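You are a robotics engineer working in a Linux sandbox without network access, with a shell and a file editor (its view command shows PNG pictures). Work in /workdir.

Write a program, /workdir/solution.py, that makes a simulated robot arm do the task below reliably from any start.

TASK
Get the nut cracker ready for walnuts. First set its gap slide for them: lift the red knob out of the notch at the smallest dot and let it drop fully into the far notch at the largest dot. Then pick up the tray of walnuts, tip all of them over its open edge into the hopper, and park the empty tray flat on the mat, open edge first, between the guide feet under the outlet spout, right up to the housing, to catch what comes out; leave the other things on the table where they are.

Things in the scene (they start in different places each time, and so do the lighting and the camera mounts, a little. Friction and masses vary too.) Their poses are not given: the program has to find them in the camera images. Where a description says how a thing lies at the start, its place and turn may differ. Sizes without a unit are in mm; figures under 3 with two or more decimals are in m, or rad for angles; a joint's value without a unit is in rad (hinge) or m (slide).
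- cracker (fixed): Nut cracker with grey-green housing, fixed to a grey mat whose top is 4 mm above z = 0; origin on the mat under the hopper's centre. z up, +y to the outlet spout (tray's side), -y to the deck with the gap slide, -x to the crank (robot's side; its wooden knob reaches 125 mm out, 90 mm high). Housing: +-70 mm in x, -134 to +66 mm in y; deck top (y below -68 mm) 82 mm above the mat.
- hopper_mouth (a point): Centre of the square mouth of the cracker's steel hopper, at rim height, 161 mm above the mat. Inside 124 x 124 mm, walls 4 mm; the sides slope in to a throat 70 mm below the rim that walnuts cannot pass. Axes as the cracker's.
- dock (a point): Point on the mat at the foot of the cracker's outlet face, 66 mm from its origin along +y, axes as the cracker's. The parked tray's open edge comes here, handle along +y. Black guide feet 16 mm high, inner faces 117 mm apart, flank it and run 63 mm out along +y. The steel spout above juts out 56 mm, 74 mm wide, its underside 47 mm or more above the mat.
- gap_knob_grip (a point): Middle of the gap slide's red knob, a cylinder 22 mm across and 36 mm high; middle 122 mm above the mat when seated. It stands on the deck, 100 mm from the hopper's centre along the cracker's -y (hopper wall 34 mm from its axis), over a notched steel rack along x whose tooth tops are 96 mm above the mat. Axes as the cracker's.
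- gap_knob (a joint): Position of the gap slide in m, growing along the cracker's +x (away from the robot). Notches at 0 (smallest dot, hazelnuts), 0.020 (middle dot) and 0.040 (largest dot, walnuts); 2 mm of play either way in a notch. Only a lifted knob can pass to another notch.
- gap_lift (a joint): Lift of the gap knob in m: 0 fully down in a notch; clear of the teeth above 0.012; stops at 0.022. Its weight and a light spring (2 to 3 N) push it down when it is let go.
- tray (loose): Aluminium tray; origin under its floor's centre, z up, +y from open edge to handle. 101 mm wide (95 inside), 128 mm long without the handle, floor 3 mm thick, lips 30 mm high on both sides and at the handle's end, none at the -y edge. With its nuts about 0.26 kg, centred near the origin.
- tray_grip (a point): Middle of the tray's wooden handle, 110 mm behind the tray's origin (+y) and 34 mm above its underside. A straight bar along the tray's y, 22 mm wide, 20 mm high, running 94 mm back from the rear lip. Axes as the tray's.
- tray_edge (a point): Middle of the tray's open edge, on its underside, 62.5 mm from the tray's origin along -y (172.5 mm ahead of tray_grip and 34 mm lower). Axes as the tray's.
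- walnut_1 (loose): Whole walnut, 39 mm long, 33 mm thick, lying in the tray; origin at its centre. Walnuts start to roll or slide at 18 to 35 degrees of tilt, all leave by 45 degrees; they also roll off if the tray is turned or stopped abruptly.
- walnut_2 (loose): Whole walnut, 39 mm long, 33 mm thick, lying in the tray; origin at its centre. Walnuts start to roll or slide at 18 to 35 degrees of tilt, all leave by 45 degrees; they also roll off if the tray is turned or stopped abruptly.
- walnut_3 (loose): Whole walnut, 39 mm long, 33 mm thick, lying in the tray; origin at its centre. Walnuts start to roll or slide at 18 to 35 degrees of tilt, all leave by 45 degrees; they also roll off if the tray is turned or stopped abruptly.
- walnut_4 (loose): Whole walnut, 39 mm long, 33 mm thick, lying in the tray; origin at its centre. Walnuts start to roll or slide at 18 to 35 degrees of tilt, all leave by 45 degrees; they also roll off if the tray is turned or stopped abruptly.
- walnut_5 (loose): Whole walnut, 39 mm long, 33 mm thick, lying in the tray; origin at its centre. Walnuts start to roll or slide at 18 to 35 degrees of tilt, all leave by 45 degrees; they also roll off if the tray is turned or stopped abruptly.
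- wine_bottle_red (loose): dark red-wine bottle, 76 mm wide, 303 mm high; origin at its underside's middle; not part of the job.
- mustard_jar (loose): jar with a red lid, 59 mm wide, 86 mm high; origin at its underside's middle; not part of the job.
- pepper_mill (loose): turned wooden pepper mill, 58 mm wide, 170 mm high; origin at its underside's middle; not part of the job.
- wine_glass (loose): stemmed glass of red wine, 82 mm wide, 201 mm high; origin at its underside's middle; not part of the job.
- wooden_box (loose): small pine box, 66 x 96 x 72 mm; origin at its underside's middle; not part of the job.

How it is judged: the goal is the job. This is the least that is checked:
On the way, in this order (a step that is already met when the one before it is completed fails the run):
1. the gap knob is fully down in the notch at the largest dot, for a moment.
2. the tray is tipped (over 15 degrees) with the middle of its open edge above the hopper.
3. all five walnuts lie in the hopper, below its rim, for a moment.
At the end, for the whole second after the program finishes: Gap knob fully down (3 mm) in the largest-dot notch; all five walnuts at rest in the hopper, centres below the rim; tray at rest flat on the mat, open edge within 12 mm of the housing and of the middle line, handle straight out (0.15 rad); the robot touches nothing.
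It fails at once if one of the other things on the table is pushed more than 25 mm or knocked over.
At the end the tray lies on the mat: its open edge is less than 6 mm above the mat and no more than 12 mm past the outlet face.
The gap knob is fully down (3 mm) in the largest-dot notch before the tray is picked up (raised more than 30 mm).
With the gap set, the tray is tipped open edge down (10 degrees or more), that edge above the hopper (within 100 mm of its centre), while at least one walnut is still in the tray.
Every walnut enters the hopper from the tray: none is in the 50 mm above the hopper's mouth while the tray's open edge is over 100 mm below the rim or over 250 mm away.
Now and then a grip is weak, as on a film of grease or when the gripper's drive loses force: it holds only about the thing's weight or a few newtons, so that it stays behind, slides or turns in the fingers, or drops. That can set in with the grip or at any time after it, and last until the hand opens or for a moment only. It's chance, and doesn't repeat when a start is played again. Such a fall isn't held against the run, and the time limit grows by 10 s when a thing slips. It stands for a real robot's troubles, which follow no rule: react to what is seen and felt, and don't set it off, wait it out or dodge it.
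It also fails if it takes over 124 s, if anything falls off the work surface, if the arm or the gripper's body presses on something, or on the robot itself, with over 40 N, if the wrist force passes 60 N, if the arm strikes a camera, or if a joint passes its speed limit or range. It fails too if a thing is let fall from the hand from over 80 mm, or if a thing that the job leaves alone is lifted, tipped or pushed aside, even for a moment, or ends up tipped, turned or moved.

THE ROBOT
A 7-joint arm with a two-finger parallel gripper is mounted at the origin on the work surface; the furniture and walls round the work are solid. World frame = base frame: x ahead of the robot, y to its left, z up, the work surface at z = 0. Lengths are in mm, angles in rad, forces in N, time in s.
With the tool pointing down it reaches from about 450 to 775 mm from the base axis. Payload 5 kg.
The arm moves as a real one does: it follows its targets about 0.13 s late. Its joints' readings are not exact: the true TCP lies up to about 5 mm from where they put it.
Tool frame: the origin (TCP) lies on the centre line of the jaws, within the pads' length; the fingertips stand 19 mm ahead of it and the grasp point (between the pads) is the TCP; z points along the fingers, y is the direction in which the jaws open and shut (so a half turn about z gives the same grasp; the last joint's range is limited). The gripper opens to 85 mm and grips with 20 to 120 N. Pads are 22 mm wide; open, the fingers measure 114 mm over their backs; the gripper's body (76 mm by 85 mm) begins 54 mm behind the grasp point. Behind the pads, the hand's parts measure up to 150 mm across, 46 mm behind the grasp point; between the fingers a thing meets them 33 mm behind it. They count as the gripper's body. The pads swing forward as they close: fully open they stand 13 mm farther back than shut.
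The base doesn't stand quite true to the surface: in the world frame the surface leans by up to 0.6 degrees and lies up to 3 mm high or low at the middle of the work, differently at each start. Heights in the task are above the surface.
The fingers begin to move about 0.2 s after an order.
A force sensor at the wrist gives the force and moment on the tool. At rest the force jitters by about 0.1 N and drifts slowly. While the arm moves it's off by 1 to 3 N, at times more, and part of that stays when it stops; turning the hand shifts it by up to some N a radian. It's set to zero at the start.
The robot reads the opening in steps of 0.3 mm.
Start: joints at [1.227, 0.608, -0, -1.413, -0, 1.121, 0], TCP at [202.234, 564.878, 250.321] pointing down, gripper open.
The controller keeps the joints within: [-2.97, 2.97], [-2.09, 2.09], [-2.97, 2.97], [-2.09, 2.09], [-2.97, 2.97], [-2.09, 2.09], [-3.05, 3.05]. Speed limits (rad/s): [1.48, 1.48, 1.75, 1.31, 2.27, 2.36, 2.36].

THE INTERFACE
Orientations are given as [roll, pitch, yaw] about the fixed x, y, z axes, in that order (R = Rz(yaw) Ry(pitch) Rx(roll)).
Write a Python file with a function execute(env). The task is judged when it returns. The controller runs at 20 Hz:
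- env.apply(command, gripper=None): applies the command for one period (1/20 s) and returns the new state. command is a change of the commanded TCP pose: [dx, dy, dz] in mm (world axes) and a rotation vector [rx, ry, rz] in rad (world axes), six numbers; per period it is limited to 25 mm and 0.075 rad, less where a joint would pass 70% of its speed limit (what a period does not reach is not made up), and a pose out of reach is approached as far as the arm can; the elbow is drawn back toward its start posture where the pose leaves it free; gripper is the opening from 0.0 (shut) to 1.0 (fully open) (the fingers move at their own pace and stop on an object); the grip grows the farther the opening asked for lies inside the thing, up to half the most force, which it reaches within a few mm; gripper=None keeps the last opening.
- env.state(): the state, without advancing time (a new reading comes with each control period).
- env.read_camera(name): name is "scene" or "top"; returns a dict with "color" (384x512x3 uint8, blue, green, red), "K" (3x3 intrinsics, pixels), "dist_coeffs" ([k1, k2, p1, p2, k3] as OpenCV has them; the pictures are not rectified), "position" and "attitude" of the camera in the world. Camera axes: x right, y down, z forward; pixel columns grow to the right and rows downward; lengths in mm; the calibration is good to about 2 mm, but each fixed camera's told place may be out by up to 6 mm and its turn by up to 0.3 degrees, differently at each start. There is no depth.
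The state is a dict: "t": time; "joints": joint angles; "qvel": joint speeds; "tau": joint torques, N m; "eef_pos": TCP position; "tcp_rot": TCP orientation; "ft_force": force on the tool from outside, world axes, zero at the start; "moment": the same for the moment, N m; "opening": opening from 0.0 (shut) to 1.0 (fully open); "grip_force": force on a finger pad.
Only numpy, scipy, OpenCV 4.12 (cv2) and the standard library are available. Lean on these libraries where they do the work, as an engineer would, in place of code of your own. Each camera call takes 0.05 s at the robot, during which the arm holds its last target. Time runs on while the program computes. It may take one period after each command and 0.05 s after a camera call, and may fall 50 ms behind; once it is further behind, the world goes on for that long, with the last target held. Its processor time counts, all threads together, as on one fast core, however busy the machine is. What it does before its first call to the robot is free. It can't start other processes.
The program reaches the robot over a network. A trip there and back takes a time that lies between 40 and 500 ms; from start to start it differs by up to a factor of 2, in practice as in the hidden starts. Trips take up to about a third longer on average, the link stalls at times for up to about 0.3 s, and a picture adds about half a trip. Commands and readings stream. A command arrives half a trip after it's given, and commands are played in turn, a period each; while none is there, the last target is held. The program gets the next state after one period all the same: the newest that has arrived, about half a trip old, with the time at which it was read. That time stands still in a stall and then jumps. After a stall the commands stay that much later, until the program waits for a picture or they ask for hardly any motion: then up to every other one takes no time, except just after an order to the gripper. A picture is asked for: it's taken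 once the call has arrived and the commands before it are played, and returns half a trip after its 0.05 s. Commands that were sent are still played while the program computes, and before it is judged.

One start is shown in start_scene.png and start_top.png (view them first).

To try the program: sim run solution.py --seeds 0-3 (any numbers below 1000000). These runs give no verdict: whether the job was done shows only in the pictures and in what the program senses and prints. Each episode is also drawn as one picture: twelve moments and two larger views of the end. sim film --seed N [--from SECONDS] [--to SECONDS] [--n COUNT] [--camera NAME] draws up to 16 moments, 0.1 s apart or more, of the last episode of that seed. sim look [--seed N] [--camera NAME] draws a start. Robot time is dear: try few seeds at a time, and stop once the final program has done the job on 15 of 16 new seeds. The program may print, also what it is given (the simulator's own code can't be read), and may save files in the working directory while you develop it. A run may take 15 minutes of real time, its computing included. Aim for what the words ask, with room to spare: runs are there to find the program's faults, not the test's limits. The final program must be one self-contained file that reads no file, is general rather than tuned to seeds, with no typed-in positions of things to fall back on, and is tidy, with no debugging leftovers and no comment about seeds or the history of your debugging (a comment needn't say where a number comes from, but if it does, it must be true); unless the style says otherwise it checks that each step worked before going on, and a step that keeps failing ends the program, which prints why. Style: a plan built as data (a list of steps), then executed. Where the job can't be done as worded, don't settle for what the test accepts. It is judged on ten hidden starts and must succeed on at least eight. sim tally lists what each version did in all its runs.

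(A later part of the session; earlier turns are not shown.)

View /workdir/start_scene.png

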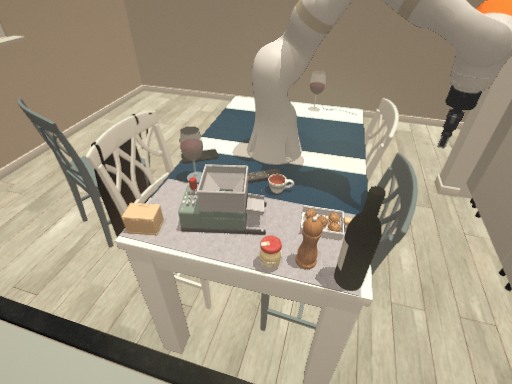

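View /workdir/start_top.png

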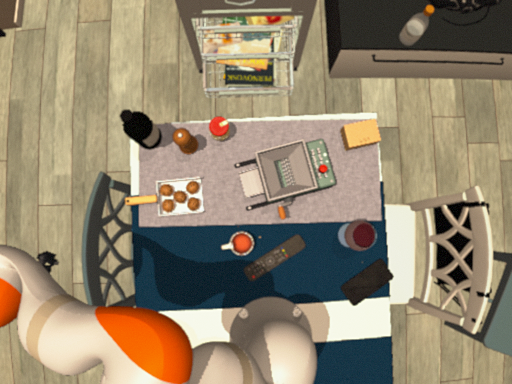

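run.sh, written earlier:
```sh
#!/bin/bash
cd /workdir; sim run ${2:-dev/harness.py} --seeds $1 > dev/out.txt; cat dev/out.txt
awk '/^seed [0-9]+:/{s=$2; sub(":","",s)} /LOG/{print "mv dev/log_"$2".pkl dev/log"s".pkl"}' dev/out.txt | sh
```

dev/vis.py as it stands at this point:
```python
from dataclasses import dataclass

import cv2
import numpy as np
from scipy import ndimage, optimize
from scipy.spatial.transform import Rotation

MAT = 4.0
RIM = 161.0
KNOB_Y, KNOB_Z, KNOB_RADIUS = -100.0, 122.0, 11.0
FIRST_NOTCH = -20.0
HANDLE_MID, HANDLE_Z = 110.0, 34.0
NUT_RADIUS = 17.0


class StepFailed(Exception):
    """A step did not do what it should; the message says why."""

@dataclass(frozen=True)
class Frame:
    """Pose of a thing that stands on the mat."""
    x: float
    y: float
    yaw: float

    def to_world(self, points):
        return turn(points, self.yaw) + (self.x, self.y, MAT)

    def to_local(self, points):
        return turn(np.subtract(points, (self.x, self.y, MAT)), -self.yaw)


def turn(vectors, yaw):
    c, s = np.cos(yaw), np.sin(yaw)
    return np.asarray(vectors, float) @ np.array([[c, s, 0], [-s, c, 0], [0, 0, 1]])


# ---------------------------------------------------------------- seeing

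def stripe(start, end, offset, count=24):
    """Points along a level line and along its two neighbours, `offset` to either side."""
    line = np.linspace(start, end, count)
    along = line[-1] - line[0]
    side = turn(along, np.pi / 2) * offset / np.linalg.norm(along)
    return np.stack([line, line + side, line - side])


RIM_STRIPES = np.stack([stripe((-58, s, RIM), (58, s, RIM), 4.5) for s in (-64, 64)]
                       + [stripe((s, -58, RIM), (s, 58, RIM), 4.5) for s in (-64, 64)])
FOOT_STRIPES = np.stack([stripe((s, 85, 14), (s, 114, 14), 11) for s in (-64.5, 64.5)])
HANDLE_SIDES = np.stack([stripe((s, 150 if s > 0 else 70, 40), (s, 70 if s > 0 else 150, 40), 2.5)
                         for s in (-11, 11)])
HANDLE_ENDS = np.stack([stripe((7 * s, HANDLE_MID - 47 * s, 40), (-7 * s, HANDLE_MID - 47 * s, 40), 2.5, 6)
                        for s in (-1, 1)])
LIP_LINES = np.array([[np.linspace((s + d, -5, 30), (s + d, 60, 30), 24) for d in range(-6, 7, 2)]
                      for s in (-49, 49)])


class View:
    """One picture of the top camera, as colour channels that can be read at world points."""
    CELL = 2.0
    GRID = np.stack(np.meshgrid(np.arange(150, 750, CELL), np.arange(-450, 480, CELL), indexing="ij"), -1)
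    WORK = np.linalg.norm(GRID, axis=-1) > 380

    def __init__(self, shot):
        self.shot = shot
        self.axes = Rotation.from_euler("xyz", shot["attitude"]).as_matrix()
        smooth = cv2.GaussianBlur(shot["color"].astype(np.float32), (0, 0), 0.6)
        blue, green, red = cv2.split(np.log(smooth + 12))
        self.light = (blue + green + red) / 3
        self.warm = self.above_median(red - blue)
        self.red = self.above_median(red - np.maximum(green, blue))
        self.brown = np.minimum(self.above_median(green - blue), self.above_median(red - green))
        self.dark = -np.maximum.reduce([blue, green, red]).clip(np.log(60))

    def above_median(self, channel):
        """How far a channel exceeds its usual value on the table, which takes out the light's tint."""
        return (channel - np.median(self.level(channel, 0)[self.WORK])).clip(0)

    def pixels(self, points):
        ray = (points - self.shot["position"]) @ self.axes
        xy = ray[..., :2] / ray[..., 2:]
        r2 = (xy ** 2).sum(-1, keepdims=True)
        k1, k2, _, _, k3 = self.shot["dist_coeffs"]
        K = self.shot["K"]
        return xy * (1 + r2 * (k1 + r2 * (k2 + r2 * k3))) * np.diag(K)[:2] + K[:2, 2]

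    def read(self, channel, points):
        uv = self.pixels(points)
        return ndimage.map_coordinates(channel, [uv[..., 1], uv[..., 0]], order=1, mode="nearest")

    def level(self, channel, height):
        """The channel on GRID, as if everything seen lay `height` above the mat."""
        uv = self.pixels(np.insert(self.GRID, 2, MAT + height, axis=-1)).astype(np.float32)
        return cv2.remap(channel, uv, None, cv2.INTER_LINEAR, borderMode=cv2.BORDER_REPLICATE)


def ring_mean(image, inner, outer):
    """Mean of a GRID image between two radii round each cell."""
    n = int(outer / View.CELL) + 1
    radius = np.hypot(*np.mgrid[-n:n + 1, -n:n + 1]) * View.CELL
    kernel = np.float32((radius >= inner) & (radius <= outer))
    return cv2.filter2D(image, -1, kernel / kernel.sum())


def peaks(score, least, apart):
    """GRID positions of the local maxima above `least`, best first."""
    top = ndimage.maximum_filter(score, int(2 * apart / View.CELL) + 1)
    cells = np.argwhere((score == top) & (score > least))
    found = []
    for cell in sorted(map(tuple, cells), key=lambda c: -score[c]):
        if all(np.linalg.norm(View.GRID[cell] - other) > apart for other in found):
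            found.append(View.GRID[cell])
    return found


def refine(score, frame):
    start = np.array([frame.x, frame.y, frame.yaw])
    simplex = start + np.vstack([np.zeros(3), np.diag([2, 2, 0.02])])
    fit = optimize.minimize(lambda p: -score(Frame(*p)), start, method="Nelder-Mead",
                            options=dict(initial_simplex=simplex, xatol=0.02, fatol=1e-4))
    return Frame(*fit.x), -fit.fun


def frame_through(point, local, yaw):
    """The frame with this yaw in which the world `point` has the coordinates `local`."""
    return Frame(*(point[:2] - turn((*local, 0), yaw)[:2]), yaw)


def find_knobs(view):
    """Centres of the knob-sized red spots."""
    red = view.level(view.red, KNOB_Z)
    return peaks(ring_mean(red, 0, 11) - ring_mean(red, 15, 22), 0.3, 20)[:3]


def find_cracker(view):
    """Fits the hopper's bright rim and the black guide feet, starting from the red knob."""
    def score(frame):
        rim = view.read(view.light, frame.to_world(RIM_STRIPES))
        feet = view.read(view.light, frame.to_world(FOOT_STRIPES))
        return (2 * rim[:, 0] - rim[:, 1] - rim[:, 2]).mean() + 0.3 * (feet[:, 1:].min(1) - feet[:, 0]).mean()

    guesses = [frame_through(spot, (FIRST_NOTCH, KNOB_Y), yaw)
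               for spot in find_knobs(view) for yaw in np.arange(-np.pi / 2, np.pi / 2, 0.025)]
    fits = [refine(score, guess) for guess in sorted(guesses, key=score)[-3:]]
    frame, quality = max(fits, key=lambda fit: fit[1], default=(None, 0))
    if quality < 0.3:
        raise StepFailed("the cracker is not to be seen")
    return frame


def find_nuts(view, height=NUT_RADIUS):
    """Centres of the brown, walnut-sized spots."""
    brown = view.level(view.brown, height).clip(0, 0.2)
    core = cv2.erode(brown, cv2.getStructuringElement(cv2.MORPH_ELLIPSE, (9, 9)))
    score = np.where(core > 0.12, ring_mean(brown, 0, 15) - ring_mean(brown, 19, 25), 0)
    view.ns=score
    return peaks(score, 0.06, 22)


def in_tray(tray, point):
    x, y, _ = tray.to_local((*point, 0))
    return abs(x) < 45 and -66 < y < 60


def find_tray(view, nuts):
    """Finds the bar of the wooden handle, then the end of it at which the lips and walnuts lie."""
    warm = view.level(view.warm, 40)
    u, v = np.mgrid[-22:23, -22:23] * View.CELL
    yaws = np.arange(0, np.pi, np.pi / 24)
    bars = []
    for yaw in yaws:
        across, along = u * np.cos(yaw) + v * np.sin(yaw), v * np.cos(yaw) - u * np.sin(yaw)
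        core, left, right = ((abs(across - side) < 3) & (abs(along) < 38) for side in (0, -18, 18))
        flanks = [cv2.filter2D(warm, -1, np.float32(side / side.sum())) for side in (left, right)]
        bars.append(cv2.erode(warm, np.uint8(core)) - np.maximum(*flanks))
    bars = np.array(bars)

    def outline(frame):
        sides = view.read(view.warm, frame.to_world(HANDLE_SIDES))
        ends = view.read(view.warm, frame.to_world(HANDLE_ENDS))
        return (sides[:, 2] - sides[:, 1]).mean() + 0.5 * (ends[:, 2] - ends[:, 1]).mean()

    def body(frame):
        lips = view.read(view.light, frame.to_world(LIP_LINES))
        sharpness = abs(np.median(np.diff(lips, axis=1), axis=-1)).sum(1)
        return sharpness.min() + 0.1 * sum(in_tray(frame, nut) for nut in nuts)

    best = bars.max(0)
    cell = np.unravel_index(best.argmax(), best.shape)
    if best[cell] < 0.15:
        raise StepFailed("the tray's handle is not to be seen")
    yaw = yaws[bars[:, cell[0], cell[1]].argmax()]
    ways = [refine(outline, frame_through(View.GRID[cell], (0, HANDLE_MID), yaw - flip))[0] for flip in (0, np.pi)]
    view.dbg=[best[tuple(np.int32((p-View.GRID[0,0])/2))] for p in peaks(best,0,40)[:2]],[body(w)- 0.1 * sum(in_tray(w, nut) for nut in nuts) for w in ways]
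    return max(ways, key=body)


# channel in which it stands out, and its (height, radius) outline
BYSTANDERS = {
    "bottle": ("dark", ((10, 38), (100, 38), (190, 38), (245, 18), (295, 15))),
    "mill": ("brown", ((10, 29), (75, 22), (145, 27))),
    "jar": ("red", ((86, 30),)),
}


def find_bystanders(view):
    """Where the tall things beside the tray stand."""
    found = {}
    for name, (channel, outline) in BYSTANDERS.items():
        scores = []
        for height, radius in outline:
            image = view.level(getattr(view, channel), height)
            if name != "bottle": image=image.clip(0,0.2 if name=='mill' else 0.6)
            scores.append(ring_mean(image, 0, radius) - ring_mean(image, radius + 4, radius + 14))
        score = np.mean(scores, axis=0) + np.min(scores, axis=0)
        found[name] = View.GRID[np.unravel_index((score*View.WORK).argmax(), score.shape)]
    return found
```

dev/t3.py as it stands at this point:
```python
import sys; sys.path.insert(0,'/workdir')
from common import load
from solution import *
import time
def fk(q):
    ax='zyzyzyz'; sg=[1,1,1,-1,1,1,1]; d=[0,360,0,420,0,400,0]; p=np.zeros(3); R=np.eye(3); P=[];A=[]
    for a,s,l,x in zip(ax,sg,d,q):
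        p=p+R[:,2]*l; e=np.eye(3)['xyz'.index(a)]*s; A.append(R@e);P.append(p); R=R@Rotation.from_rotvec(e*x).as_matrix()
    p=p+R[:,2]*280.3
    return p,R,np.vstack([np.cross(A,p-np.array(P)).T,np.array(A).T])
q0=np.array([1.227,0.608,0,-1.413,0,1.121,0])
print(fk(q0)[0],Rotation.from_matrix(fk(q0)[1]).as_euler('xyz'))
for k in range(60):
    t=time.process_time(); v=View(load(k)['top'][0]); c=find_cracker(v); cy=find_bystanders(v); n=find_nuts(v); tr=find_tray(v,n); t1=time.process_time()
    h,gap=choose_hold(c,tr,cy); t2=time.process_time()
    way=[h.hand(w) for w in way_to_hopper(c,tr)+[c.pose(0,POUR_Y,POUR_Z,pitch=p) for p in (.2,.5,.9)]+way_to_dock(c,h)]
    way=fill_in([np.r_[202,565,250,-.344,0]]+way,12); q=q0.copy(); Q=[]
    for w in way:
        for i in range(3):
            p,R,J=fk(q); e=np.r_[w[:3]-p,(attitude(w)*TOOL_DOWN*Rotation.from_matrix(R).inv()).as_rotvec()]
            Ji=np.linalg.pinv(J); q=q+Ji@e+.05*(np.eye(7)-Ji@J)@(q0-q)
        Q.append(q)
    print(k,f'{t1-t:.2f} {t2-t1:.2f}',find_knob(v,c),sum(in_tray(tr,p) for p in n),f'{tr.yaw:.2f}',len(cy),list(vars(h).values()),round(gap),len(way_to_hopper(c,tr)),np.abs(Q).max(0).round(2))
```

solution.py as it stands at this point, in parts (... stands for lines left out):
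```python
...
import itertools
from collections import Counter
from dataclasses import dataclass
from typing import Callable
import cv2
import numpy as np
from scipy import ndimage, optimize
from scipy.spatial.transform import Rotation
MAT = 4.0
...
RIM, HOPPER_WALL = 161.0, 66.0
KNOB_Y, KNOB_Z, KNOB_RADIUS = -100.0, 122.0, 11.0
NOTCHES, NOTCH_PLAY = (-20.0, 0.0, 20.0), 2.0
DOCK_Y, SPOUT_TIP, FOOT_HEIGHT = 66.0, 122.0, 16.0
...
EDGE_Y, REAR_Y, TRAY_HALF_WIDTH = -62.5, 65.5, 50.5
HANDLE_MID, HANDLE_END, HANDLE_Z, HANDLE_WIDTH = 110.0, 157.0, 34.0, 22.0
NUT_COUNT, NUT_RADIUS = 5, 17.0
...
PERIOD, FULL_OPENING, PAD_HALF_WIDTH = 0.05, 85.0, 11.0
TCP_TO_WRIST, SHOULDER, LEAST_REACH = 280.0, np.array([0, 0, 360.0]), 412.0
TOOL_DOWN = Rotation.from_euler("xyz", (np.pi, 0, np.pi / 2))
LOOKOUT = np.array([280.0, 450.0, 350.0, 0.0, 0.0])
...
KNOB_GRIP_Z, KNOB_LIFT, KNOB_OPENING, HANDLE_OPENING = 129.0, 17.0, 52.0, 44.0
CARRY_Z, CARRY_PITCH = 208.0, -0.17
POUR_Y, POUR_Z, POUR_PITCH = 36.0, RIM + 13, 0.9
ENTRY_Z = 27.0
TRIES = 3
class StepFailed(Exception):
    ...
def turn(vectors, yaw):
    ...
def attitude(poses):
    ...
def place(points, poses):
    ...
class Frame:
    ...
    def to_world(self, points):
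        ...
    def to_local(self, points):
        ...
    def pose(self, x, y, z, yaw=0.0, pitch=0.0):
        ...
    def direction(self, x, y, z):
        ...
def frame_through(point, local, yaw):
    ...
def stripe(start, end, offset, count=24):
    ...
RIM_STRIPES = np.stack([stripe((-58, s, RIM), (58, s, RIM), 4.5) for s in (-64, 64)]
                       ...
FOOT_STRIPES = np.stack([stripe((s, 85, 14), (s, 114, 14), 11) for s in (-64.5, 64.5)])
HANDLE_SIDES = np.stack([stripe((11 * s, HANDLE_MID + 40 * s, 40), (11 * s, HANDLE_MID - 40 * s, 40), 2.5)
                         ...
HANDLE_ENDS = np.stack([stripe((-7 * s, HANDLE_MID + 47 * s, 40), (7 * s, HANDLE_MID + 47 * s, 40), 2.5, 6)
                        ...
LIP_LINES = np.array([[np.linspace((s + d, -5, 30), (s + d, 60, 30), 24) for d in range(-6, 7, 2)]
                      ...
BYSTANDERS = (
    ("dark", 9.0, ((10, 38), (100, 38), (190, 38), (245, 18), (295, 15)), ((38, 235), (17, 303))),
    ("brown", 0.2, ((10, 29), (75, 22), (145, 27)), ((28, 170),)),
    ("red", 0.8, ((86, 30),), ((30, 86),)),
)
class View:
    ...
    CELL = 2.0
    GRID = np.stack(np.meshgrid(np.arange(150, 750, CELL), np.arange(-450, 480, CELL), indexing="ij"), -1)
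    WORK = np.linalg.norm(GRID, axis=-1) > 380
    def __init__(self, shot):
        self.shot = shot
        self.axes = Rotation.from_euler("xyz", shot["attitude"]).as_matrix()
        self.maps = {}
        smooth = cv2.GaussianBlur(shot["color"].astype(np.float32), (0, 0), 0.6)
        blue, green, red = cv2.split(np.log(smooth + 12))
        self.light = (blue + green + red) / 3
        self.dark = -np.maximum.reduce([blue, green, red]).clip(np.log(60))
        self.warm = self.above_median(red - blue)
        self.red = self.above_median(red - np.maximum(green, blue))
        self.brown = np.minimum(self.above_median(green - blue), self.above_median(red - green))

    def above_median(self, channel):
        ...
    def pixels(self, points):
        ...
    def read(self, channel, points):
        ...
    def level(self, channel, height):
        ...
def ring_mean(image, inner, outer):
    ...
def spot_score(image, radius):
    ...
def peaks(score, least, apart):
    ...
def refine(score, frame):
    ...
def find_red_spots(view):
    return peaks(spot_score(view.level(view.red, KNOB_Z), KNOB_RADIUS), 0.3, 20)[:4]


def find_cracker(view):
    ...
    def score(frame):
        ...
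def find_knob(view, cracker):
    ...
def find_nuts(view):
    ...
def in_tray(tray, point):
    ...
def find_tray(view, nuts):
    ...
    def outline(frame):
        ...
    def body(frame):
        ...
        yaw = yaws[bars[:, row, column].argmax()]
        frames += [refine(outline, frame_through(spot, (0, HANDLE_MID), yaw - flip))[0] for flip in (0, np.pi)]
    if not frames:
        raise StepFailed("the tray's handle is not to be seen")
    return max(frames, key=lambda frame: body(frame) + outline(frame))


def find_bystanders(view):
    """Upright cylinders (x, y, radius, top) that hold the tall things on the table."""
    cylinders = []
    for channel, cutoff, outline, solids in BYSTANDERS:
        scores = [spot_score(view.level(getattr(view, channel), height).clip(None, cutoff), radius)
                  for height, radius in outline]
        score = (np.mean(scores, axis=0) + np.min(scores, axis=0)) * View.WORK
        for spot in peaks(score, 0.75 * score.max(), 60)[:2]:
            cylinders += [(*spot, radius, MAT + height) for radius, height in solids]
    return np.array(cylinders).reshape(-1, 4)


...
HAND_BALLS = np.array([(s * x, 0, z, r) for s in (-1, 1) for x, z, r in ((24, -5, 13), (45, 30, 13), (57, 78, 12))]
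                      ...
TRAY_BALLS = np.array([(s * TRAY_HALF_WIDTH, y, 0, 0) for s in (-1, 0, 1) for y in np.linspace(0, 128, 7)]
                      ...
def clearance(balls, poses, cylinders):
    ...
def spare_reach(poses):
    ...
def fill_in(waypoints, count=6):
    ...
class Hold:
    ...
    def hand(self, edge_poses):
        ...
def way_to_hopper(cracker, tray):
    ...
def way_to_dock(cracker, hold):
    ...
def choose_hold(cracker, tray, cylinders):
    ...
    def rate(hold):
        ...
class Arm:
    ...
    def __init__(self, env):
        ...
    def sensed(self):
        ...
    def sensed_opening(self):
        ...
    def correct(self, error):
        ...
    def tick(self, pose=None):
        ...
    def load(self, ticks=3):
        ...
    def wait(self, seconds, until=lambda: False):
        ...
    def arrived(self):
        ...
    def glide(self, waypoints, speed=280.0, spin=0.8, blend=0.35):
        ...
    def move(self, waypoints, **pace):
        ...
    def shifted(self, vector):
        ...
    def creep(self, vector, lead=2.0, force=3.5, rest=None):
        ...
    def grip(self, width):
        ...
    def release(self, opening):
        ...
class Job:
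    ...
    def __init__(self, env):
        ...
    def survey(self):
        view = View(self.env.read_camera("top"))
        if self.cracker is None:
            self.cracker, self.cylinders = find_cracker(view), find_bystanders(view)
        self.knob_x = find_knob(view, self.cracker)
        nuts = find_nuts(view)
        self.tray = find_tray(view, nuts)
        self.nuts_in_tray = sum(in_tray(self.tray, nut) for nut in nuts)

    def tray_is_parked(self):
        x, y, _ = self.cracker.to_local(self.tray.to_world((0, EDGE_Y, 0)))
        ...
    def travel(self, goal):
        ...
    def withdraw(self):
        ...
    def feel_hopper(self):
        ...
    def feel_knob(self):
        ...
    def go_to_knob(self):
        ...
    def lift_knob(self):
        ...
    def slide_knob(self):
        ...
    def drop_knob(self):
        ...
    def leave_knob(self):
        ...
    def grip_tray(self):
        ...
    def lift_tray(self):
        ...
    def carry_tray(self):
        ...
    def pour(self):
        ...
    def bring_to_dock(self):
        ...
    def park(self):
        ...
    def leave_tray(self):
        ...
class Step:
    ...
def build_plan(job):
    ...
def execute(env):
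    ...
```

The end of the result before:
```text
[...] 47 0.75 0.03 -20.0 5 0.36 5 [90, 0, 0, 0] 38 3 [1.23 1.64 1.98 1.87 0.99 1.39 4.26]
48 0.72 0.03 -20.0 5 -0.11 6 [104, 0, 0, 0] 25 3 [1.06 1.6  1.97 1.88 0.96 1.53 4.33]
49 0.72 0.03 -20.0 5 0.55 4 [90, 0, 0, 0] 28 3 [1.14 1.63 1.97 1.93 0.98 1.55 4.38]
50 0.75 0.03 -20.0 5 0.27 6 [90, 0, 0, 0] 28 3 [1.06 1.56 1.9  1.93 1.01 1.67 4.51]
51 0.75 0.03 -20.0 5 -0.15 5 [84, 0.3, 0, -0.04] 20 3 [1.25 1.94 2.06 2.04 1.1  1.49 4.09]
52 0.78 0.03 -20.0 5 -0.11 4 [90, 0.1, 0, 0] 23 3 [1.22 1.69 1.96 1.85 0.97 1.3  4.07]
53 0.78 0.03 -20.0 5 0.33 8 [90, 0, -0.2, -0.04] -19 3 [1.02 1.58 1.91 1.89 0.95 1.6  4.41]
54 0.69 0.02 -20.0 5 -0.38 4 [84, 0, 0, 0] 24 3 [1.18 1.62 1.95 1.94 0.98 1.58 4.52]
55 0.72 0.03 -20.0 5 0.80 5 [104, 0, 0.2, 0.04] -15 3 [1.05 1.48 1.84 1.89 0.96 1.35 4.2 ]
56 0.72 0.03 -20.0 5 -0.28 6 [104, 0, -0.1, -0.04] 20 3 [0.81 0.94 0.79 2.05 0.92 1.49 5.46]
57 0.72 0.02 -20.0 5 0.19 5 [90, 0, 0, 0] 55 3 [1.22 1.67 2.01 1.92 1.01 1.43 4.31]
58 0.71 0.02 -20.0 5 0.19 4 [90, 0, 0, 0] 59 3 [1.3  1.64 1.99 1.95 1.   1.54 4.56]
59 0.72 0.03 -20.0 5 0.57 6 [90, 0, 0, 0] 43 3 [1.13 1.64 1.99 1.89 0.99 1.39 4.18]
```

```bash
cd /workdir; python3 - <<'E'
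s=open('solution.py').read()
s=s.replace('''        for spot in peaks(score, 0.75 * score.max(), 60)[:2]:
''','''        for spot in peaks(score * aside, 0, 60)[:1]:
''').replace('''def find_bystanders(view):''','''def find_bystanders(view, tray):''').replace('''    cylinders = []
''','''    cylinders = []
    aside = View.WORK & (np.linalg.norm(View.GRID - (tray.x, tray.y), axis=-1) > 70)
''').replace("score = (np.mean(scores, axis=0) + np.min(scores, axis=0)) * View.WORK","score = np.mean(scores, axis=0) + np.min(scores, axis=0)")
s=s.replace('''        self.red = self.above_median(red - np.maximum(green, blue))
''','''        self.red = self.above_median(np.log((smooth[..., 2] + 50) / (smooth[..., :2].max(-1) + 50)))
''').replace('KNOB_RADIUS), 0.3, 20','KNOB_RADIUS), 0.2, 20')
s=s.replace('''        if self.cracker is None:
            self.cracker, self.cylinders = find_cracker(view), find_bystanders(view)
        self.knob_x = find_knob(view, self.cracker)
        nuts = find_nuts(view)
        self.tray = find_tray(view, nuts)
''','''        nuts = find_nuts(view)
        self.tray = find_tray(view, nuts)
        if self.cracker is None:
            self.cracker, self.cylinders = find_cracker(view), find_bystanders(view, self.tray)
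        self.knob_x = find_knob(view, self.cracker)
''')
open('solution.py','w').write(s)
s=open('dev/t3.py').read()
s=s.replace("return p,R,","return p,R@np.diag([-1,-1,1.]),").replace("cy=find_bystanders(v); n=find_nuts(v); tr=find_tray(v,n);","n=find_nuts(v); tr=find_tray(v,n); cy=find_bystanders(v,tr);")
s=s.replace("[np.r_[202,565,250,-.344,0]]+way","[np.r_[202,565,250,-.344,0],np.r_[450,250,350,0,0],c.pose(-20,-100,129),np.r_[450,0,350,0,0]]+way").replace("len(cy)","cy[1:,:2].astype(int).ravel()")
open('dev/t3.py','w').write(s)
E
cd dev; python3 t3.py; ./run.sh 0-2
```

```text
[202.21952638 564.83691943 250.37314178] [3.14159265e+00 4.07346410e-04 1.22700000e+00]
0 0.86 0.02 -20.0 5 0.70 [606 344 598 240 614 140] [90, 0.2, 0.2, 0] 22 3 [1.23 0.77 0.3  1.91 0.99 1.58 2.39]
1 0.88 0.03 -20.0 5 0.41 [600 352 594 252 606 138] [90, 0, 0, 0] 24 3 [1.23 0.81 0.27 2.02 0.76 1.58 2.44]
2 0.74 0.02 -20.0 5 -0.45 [608 344 604 132 612 254] [90, 0, 0, 0] 29 3 [1.23 0.81 0.29 1.95 0.94 1.41 2.31]
3 0.97 0.04 -20.0 5 0.22 [602 340 598 104 606 228] [90, -0.2, 0, 0] 84 3 [1.23 0.82 0.34 2.02 0.69 1.48 2.4 ]
4 0.95 0.02 -20.0 5 -0.08 [598 346 594 132 598 236] [90, 0, 0, 0] 37 3 [1.23 0.77 0.3  1.99 0.96 1.4  2.32]
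5 0.74 0.02 -20.0 5 -0.77 [600 344 466 302 608  76] [90, 0, 0, 0] 41 3 [1.23 0.85 0.3  1.94 0.81 1.58 2.42]
6 0.73 0.02 -20.0 5 0.09 [604 350 606 260 612  78] [90, 0, 0, 0] 60 3 [1.23 0.8  0.3  2.   0.87 1.5  2.42]
7 0.74 0.02 -20.0 5 0.31 [604 346 606 102 612 102] [90, 0, 0, 0] 41 3 [1.23 0.77 0.28 1.92 0.9  1.45 2.31]
8 0.71 0.02 -20.0 5 -0.01 [604 344 598 106 600 226] [104, -0.1, 0, 0] 49 3 [1.23 0.78 0.28 2.03 0.72 1.56 2.42]
9 0.74 0.02 -20.0 5 0.50 [614 348 604 232 616 160] [90, 0, 0, 0] 50 3 [1.23 0.72 0.31 1.95 0.87 1.53 2.38]
10 0.72 0.02 -20.0 5 0.93 [606 342 602 130 606 228] [90, 0, 0, 0] 37 3 [1.23 0.74 0.28 2.03 0.79 1.57 2.46]
11 0.81 0.02 -20.0 5 -0.08 [592 342 594 108 596 242] [90, 0.1, 0, 0] 24 3 [1.23 0.79 0.32 1.97 0.9  1.61 2.45]
12 0.80 0.02 -20.0 5 0.18 [600 352 600 152 602 234] [90, 0, 0, 0] 52 3 [1.23 0.76 0.3  1.99 0.9  1.49 2.39]
13 0.81 0.02 -20.0 5 -0.32 [606 344 602 244 616 156] [84, 0.1, 0, 0] 21 3 [1.23 0.82 0.3  2.01 1.01 1.46 2.41]
14 0.78 0.02 -20.0 5 0.45 [598 352 598 118 600 234] [90, 0, 0, 0] 27 3 [1.23 0.81 0.3  1.98 0.88 1.45 2.37]
15 0.82 0.02 -20.0 5 0.29 [604 344 590 236 608 142] [104, 0, 0.1, 0.04] 23 3 [1.23 0.83 0.3  2.   1.03 1.29 2.21]
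16 0.77 0.02 -20.0 5 -0.39 [602 344 602  94 608  94] [90, 0, 0, 0] 36 3 [1.23 0.82 0.3  1.98 0.97 1.37 2.29]
17 0.82 0.03 -20.0 5 -0.25 [592 346 586 264 602 108] [90, 0, 0, 0] 22 3 [1.23 0.77 0.3  2.02 0.76 1.63 2.47]
18 0.79 0.02 -20.0 5 0.19 [600 346 598 238 608  88] [90, 0, 0, 0] 48 3 [1.23 0.71 0.31 1.96 0.87 1.53 2.39]
19 0.82 0.03 -20.0 5 0.01 [604 352 602 248 612  90] [84, 0.2, 0, 0] 24 3 [1.23 0.77 0.3  1.92 1.05 1.52 2.41]
20 0.90 0.03 -20.0 5 0.66 [596 340 598  76 604 226] [90, 0, 0, 0] 40 3 [1.23 0.72 0.31 1.99 0.9  1.49 2.38]
21 0.85 0.02 -20.0 5 -0.12 [612 358 574   2 598 116] [90, 0, 0, 0] 23 3 [1.23 0.84 0.27 2.03 0.75 1.62 2.47]
22 0.87 0.04 -20.0 5 0.46 [602 348 598  88 604 238] [90, 0, 0, 0] 80 3 [1.23 0.71 0.33 2.04 0.9  1.49 2.42]
23 0.88 0.02 -20.0 5 0.10 [606 338 568 236 612  92] [90, 0, 0, 0] 32 3 [1.23 0.75 0.25 1.9  0.71 1.61 2.36]
24 0.84 0.02 -20.0 5 0.06 [594 354 594  82 596 246] [90, 0, 0, 0] 69 3 [1.23 0.76 0.27 1.95 0.8  1.55 2.41]
25 0.84 0.03 -20.0 5 0.47 [596 340 590 218 602  76] [90, 0, 0, 0] 50 3 [1.23 0.69 0.29 1.97 0.87 1.5  2.4 ]
26 0.82 0.02 -20.0 5 0.20 [596 352 594 126 596 234] [90, 0, 0, 0] 31 3 [1.23 0.77 0.25 1.87 0.76 1.55 2.32]
27 0.81 0.02 -20.0 5 -0.25 [602 342 602  78 602 262] [84, 0.3, 0, 0] 12 3 [1.23 0.81 0.49 2.03 0.94 1.72 2.57]
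28 0.83 0.02 -20.0 5 0.51 [604 356 590 232 608 164] [90, 0, 0, 0] 46 3 [1.23 0.78 0.3  1.99 0.91 1.48 2.38]
29 0.80 0.03 -20.0 5 -0.41 [596 346 594  76 470 302] [90, 0, 0, 0] 22 3 [1.23 0.84 0.31 2.01 0.8  1.6  2.46]
30 1.15 0.04 -20.0 5 -0.10 [588 336 594 144 594 236] [90, 0, 0, 0] 31 3 [1.23 0.75 0.27 1.98 0.77 1.6  2.44]
31 0.81 0.03 -20.0 5 0.09 [610 348 608  74 614 230] [90, 0, 0, 0] 34 3 [1.23 0.81 0.29 1.94 0.89 1.47 2.35]
32 0.79 0.03 -20.0 5 0.56 [604 356 602 108 608 266] [90, 0, 0, 0] 68 3 [1.23 0.74 0.29 1.96 0.92 1.44 2.34]
33 0.85 0.02 -20.0 5 -0.00 [602 348 598  94 602 248] [90, 0, 0, 0] 23 3 [1.23 0.82 0.31 2.03 0.93 1.44 2.38]
34 0.81 0.03 -20.0 5 0.68 [596 340 612 148 598 230] [90, 0, 0, 0] 43 3 [1.23 0.71 0.27 1.96 0.79 1.55 2.37]
35 0.81 0.03 -20.0 5 0.55 [600 348 598 102 600 230] [90, 0, 0, 0] 56 3 [1.23 0.67 0.25 2.   0.71 1.63 2.41]
36 0.78 0.02 -20.0 5 0.29 [594 342 566 196 604 102] [90, 0, 0, 0] 26 3 [1.23 0.69 0.27 1.95 0.8  1.57 2.41]
37 0.78 0.02 -20.0 5 -0.37 [604 346 604 138 602 238] [84, 0, 0, 0] 25 3 [1.23 0.84 0.27 1.96 0.77 1.57 2.42]
38 0.80 0.02 -20.0 5 -0.23 [604 354 610 266 614 120] [84, 0.3, 0, 0] 18 3 [1.23 0.81 0.5  2.03 0.93 1.71 2.55]
39 0.78 0.02 -20.0 5 -0.05 [602 342 602  90 608 222] [84, 0.3, 0, 0] 11 3 [1.23 0.82 0.45 1.98 1.13 1.54 2.49]
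40 0.80 0.02 -20.0 5 -0.45 [592 334 590  66 486 302] [90, 0, 0, 0.04] 13 3 [1.23 0.83 0.28 1.9  0.9  1.46 2.3 ]
41 0.82 0.02 -20.0 5 0.11 [596 352 610 110 602 230] [90, 0, 0, 0] 36 3 [1.23 0.8  0.27 1.91 0.78 1.54 2.37]
42 0.77 0.02 -20.0 5 0.54 [602 342 602  82 604 242] [90, -0.1, 0, 0] 53 3 [1.23 0.74 0.27 2.03 0.71 1.56 2.44]
43 0.78 0.02 -20.0 5 0.23 [600 348 564 232 568 236] [90, 0, 0, 0] 66 3 [1.23 0.7  0.27 2.02 0.74 1.61 2.45]
44 0.81 0.02 -20.0 5 -0.03 [606 348 602 238 578 122] [104, 0, 0.2, 0.04] 16 3 [1.23 0.79 0.28 1.91 0.91 1.46 2.29]
45 0.81 0.02 -20.0 5 0.25 [608 344 602 238 616  94] [90, 0, 0, 0] 70 3 [1.23 0.73 0.27 1.98 0.77 1.57 2.42]
46 0.80 0.02 -20.0 5 -0.00 [604 344 574 198 610  98] [90, 0, 0, 0] 33 3 [1.23 0.75 0.27 1.9  0.83 1.47 2.3 ]
47 0.79 0.03 -20.0 5 0.36 [608 352 602 156 610 274] [90, 0, 0, 0] 38 3 [1.23 0.79 0.29 1.97 0.92 1.46 2.36]
48 0.77 0.02 -20.0 5 -0.11 [602 344 580 248 610 100] [104, 0, 0, 0] 25 3 [1.23 0.81 0.26 1.88 0.8  1.56 2.35]
49 0.75 0.02 -20.0 5 0.55 [606 338 602 144 602 258] [90, 0, 0, 0] 28 3 [1.23 0.7  0.27 1.93 0.79 1.57 2.4 ]
50 0.83 0.02 -20.0 5 0.27 [594 342 588 244 588 142] [90, 0, 0, 0] 34 3 [1.23 0.72 0.24 1.93 0.67 1.65 2.39]
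51 0.79 0.02 -20.0 5 -0.15 [598 350 592 258 606  82] [84, 0.3, 0, -0.04] 20 3 [1.23 0.8  0.5  2.04 0.96 1.69 2.57]
52 0.79 0.02 -20.0 5 -0.11 [600 340 600 108 602 234] [90, 0.1, 0, 0] 23 3 [1.23 0.79 0.29 1.96 1.02 1.47 2.37]
53 0.83 0.02 -20.0 5 0.33 [596 336 596 248 608 120] [90, 0, 0, 0] 52 3 [1.23 0.78 0.25 1.91 0.72 1.6  2.37]
54 0.79 0.02 -20.0 5 -0.38 [606 336 626  92 584 182] [84, 0, 0, 0] 24 3 [1.23 0.75 0.27 1.94 0.76 1.59 2.42]
55 0.83 0.02 -20.0 5 0.80 [598 344 594 128 600 240] [104, -0.1, 0.2, 0.04] -15 3 [1.23 0.82 0.26 1.95 0.79 1.4  2.14]
56 0.83 0.03 -20.0 5 -0.28 [606 336 602 220 610 146] [104, 0, -0.1, -0.04] 20 3 [1.23 0.82 0.33 2.05 0.78 1.63 2.48]
57 0.78 0.02 -20.0 5 0.19 [608 340 594 246 610  90] [90, 0, 0, 0] 55 3 [1.23 0.72 0.3  1.99 0.9  1.48 2.39]
58 0.79 0.03 -20.0 5 0.19 [600 336 596 254 608 152] [90, 0, 0, 0] 59 3 [1.23 0.78 0.3  1.95 0.82 1.58 2.43]
59 0.75 0.02 -20.0 5 0.57 [602 344 598  92 604  94] [90, 0, 0, 0] 65 3 [1.23 0.74 0.29 1.97 0.9  1.45 2.36]
seed 0: ran (61.04 s, 1.06 s of it while the program computed)
  peaks (forces smoothed over 0.04 s; joint_speed as a share of its limit): {'wrist_N': 21.64, 'joint_speed': 0.47}
  printed:
    LOG debd11
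    [-12.76370654 308.44118614   0.        ] 0.7938427248396481 -20.0 5 [0. 0. 0.]
      0.0 s  feel for the hopper
     10.4 s  feel for the knob
     16.9 s  lift the knob
     19.9 s  slide the knob
     25.2 s  drop the knob
     29.7 s  grip the tray
    Hold(grip_y=90, lean=0.2, entry_yaw=0.2, parked_yaw=0) 21.93895824824977
     35.0 s  lift the tray
    lift [-2.17646183e-03  3.66474201e-01 -2.98947327e+00  6.97928413e-02
      2.54399866e-02 -7.30228466e-03]
     36.4 s  carry the tray
     39.0 s  pour
     43.2 s  bring the tray to the dock
     47.7 s  park the tray
    down 18.233281219743816
    in 65.23890392518123
    [-1.28947761 73.17018472  0.        ] -0.019616052141132934 20.0 0 [-0.09270444  1.90471025  0.        ]
    done 0
seed 1: ran (68.26 s, 1.24 s of it while the program computed)
  peaks (forces smoothed over 0.04 s; joint_speed as a share of its limit): {'wrist_N': 22.66, 'joint_speed': 0.53}
  printed:
    LOG ca4089
    [107.9726807  222.50843093   0.        ] 0.12802489248979904 -20.0 5 [0. 0. 0.]
      0.0 s  feel for the hopper
      9.0 s  feel for the knob
     18.8 s  lift the knob
     22.3 s  slide the knob
     28.7 s  drop the knob
     34.0 s  grip the tray
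    Hold(grip_y=90, lean=0, entry_yaw=0, parked_yaw=0) 23.592548328699202
     39.3 s  lift the tray
    lift [ 1.86380113e-01 -1.29360213e-02 -2.71935222e+00  1.66858249e-01
      7.51726206e-02  2.30590243e-03]
     40.8 s  carry the tray
     43.1 s  pour
     47.4 s  bring the tray to the dock
     51.6 s  park the tray
    down 7.159807124044669
    in 66.66500425166583
    [-0.62832006 71.3236061   0.        ] -0.005322780644057612 20.0 0 [ 6.16943948 -5.05992587  0.        ]
    done 0
seed 2: ran (62.93 s, 1.23 s of it while the program computed)
  peaks (forces smoothed over 0.04 s; joint_speed as a share of its limit): {'wrist_N': 25.54, 'joint_speed': 0.54}
  printed:
    LOG 088a23
    [-37.30053117 151.8740923    0.        ] -0.3881909335077532 -20.0 5 [0. 0. 0.]
      0.0 s  feel for the hopper
     10.8 s  feel for the knob
     17.7 s  lift the knob
     20.9 s  slide the knob
     26.6 s  drop the knob
     31.4 s  grip the tray
    Hold(grip_y=90, lean=0, entry_yaw=0, parked_yaw=0) 28.65421652762157
     36.1 s  lift the tray
    lift [ 0.14801014  0.55313357 -2.6357233   0.15618079 -0.08487172  0.01489447]
     37.5 s  carry the tray
     39.5 s  pour
     43.7 s  bring the tray to the dock
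     48.0 s  park the tray
    down 7.226877250175676
    in 70.25134449016937
    [-0.67367396 71.91604344  0.        ] -0.014810450695277748 20.0 0 [-2.11022701  0.86102925  0.        ]
    done 0
seed 0 drawn, picture: /workdir/pics/film_64_0.png
seed 1 drawn, picture: /workdir/pics/film_64_1.png
seed 2 drawn, picture: /workdir/pics/film_64_2.png
3 run
```

View /workdir/pics/film_64_0.png

```bash
cd /workdir/dev; python3 -c "import matplotlib" ; cat > plot.py <<'E'
import sys; sys.path.insert(0,'/workdir')
import pickle,cv2,numpy as np
from solution import *
def series(k):
    log,pics,msgs=pickle.load(open(f'/workdir/dev/log{k}.pkl','rb'))
    S=[l[2] for l in log]; g=lambda n:np.array([s[n] for s in S])
    yp=(Rotation.from_euler('xyz',g('tcp_rot'))*TOOL_DOWN.inv()).as_euler('ZXY')
    loc=lambda V:np.array([turn(v,-y) for v,y in zip(V,yp[:,0])])
    return dict(t=g('t'),p=g('eef_pos'),yp=yp,F=loc(g('ft_force')),M=loc(g('moment')),op=g('opening')*85,gf=g('grip_force'),msgs=msgs,pics=pics)
def panel(t,Y,lo,hi,name,marks,W=1800,H=230):
    im=np.full((H,W,3),255,np.uint8); X=lambda v:np.int32((v-t[0])/(t[-1]-t[0])*(W-60)+50); V=lambda v:np.int32(np.clip((hi-v)/(hi-lo)*H,0,H))
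    for v in np.linspace(lo,hi,9)[1:-1]: cv2.line(im,(50,V(v)),(W,V(v)),(220,)*3); cv2.putText(im,f'{v:.3g}',(0,V(v)+4),0,.4,0)
    for v in range(int(t[0])+1,int(t[-1])+1): cv2.putText(im,str(v),(X(v),H-3),0,.35,0)
    for tm,m in marks: cv2.line(im,(X(tm),0),(X(tm),H),(150,)*3); cv2.putText(im,m[:28],(X(tm),25),0,.4,0)
    for y,c in zip(np.atleast_2d(Y.T),((0,0,255),(0,160,0),(255,0,0))): cv2.polylines(im,[np.c_[X(t),V(y)]],False,c)
    cv2.putText(im,name,(55,12),0,.45,0); cv2.line(im,(0,0),(W,0),0); return im
if __name__=='__main__':
    ims=[]
    for a in sys.argv[1:]:
        k,*r=a.split(':'); d=series(k); t=d['t']
        t0=float(r[0]) if r else [t[i] for i,m in d['msgs'] if 'lift the tray' in m][0]-2; t1=float(r[1]) if r else t[-1]
        m=(t>t0)&(t<t1); mk=[(t[min(i,len(t)-1)],s.split('  ')[-1]) for i,s in d['msgs'] if ' s  ' in s]
        ims+=[panel(t[m],d['F'][m],-8,8,f'{k} F',mk),panel(t[m],d['M'][m],-.6,.6,'M',[]),panel(t[m],np.c_[d['p'][:,2]/5,d['yp'][:,1]*57,d['gf']][m],-20,80,'z/5 pitch grip',[],H=150)]
    cv2.imwrite('o.png',np.vstack(ims))
E
python3 plot.py 0 1 2
```

View /workdir/dev/o.png

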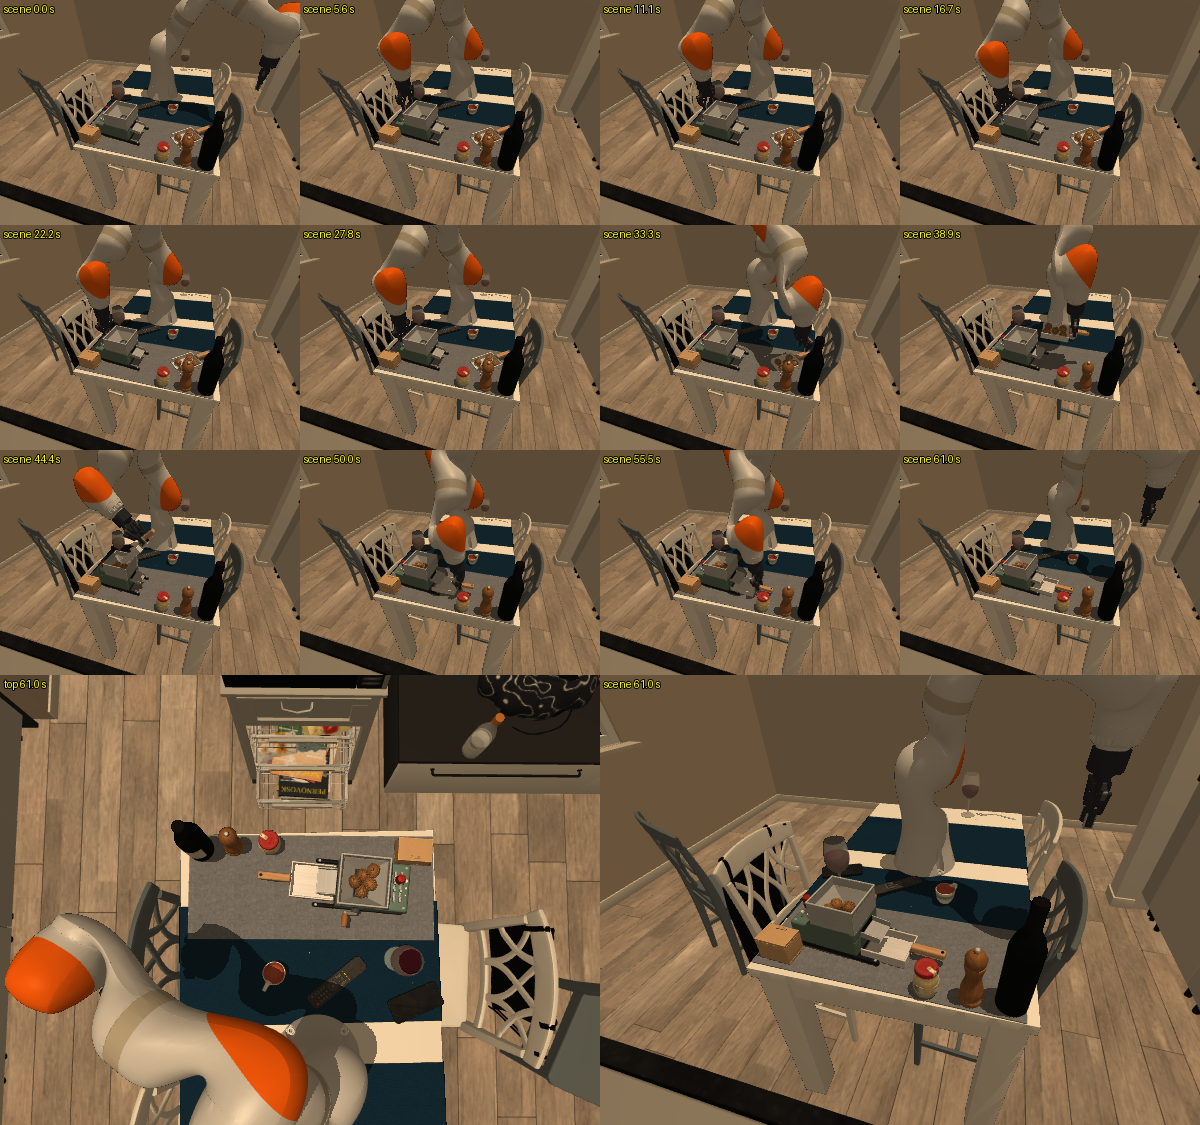

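```text
Traceback (most recent call last):
  File "<string>", line 1, in <module>
    import matplotlib
ModuleNotFoundError: No module named 'matplotlib'
```

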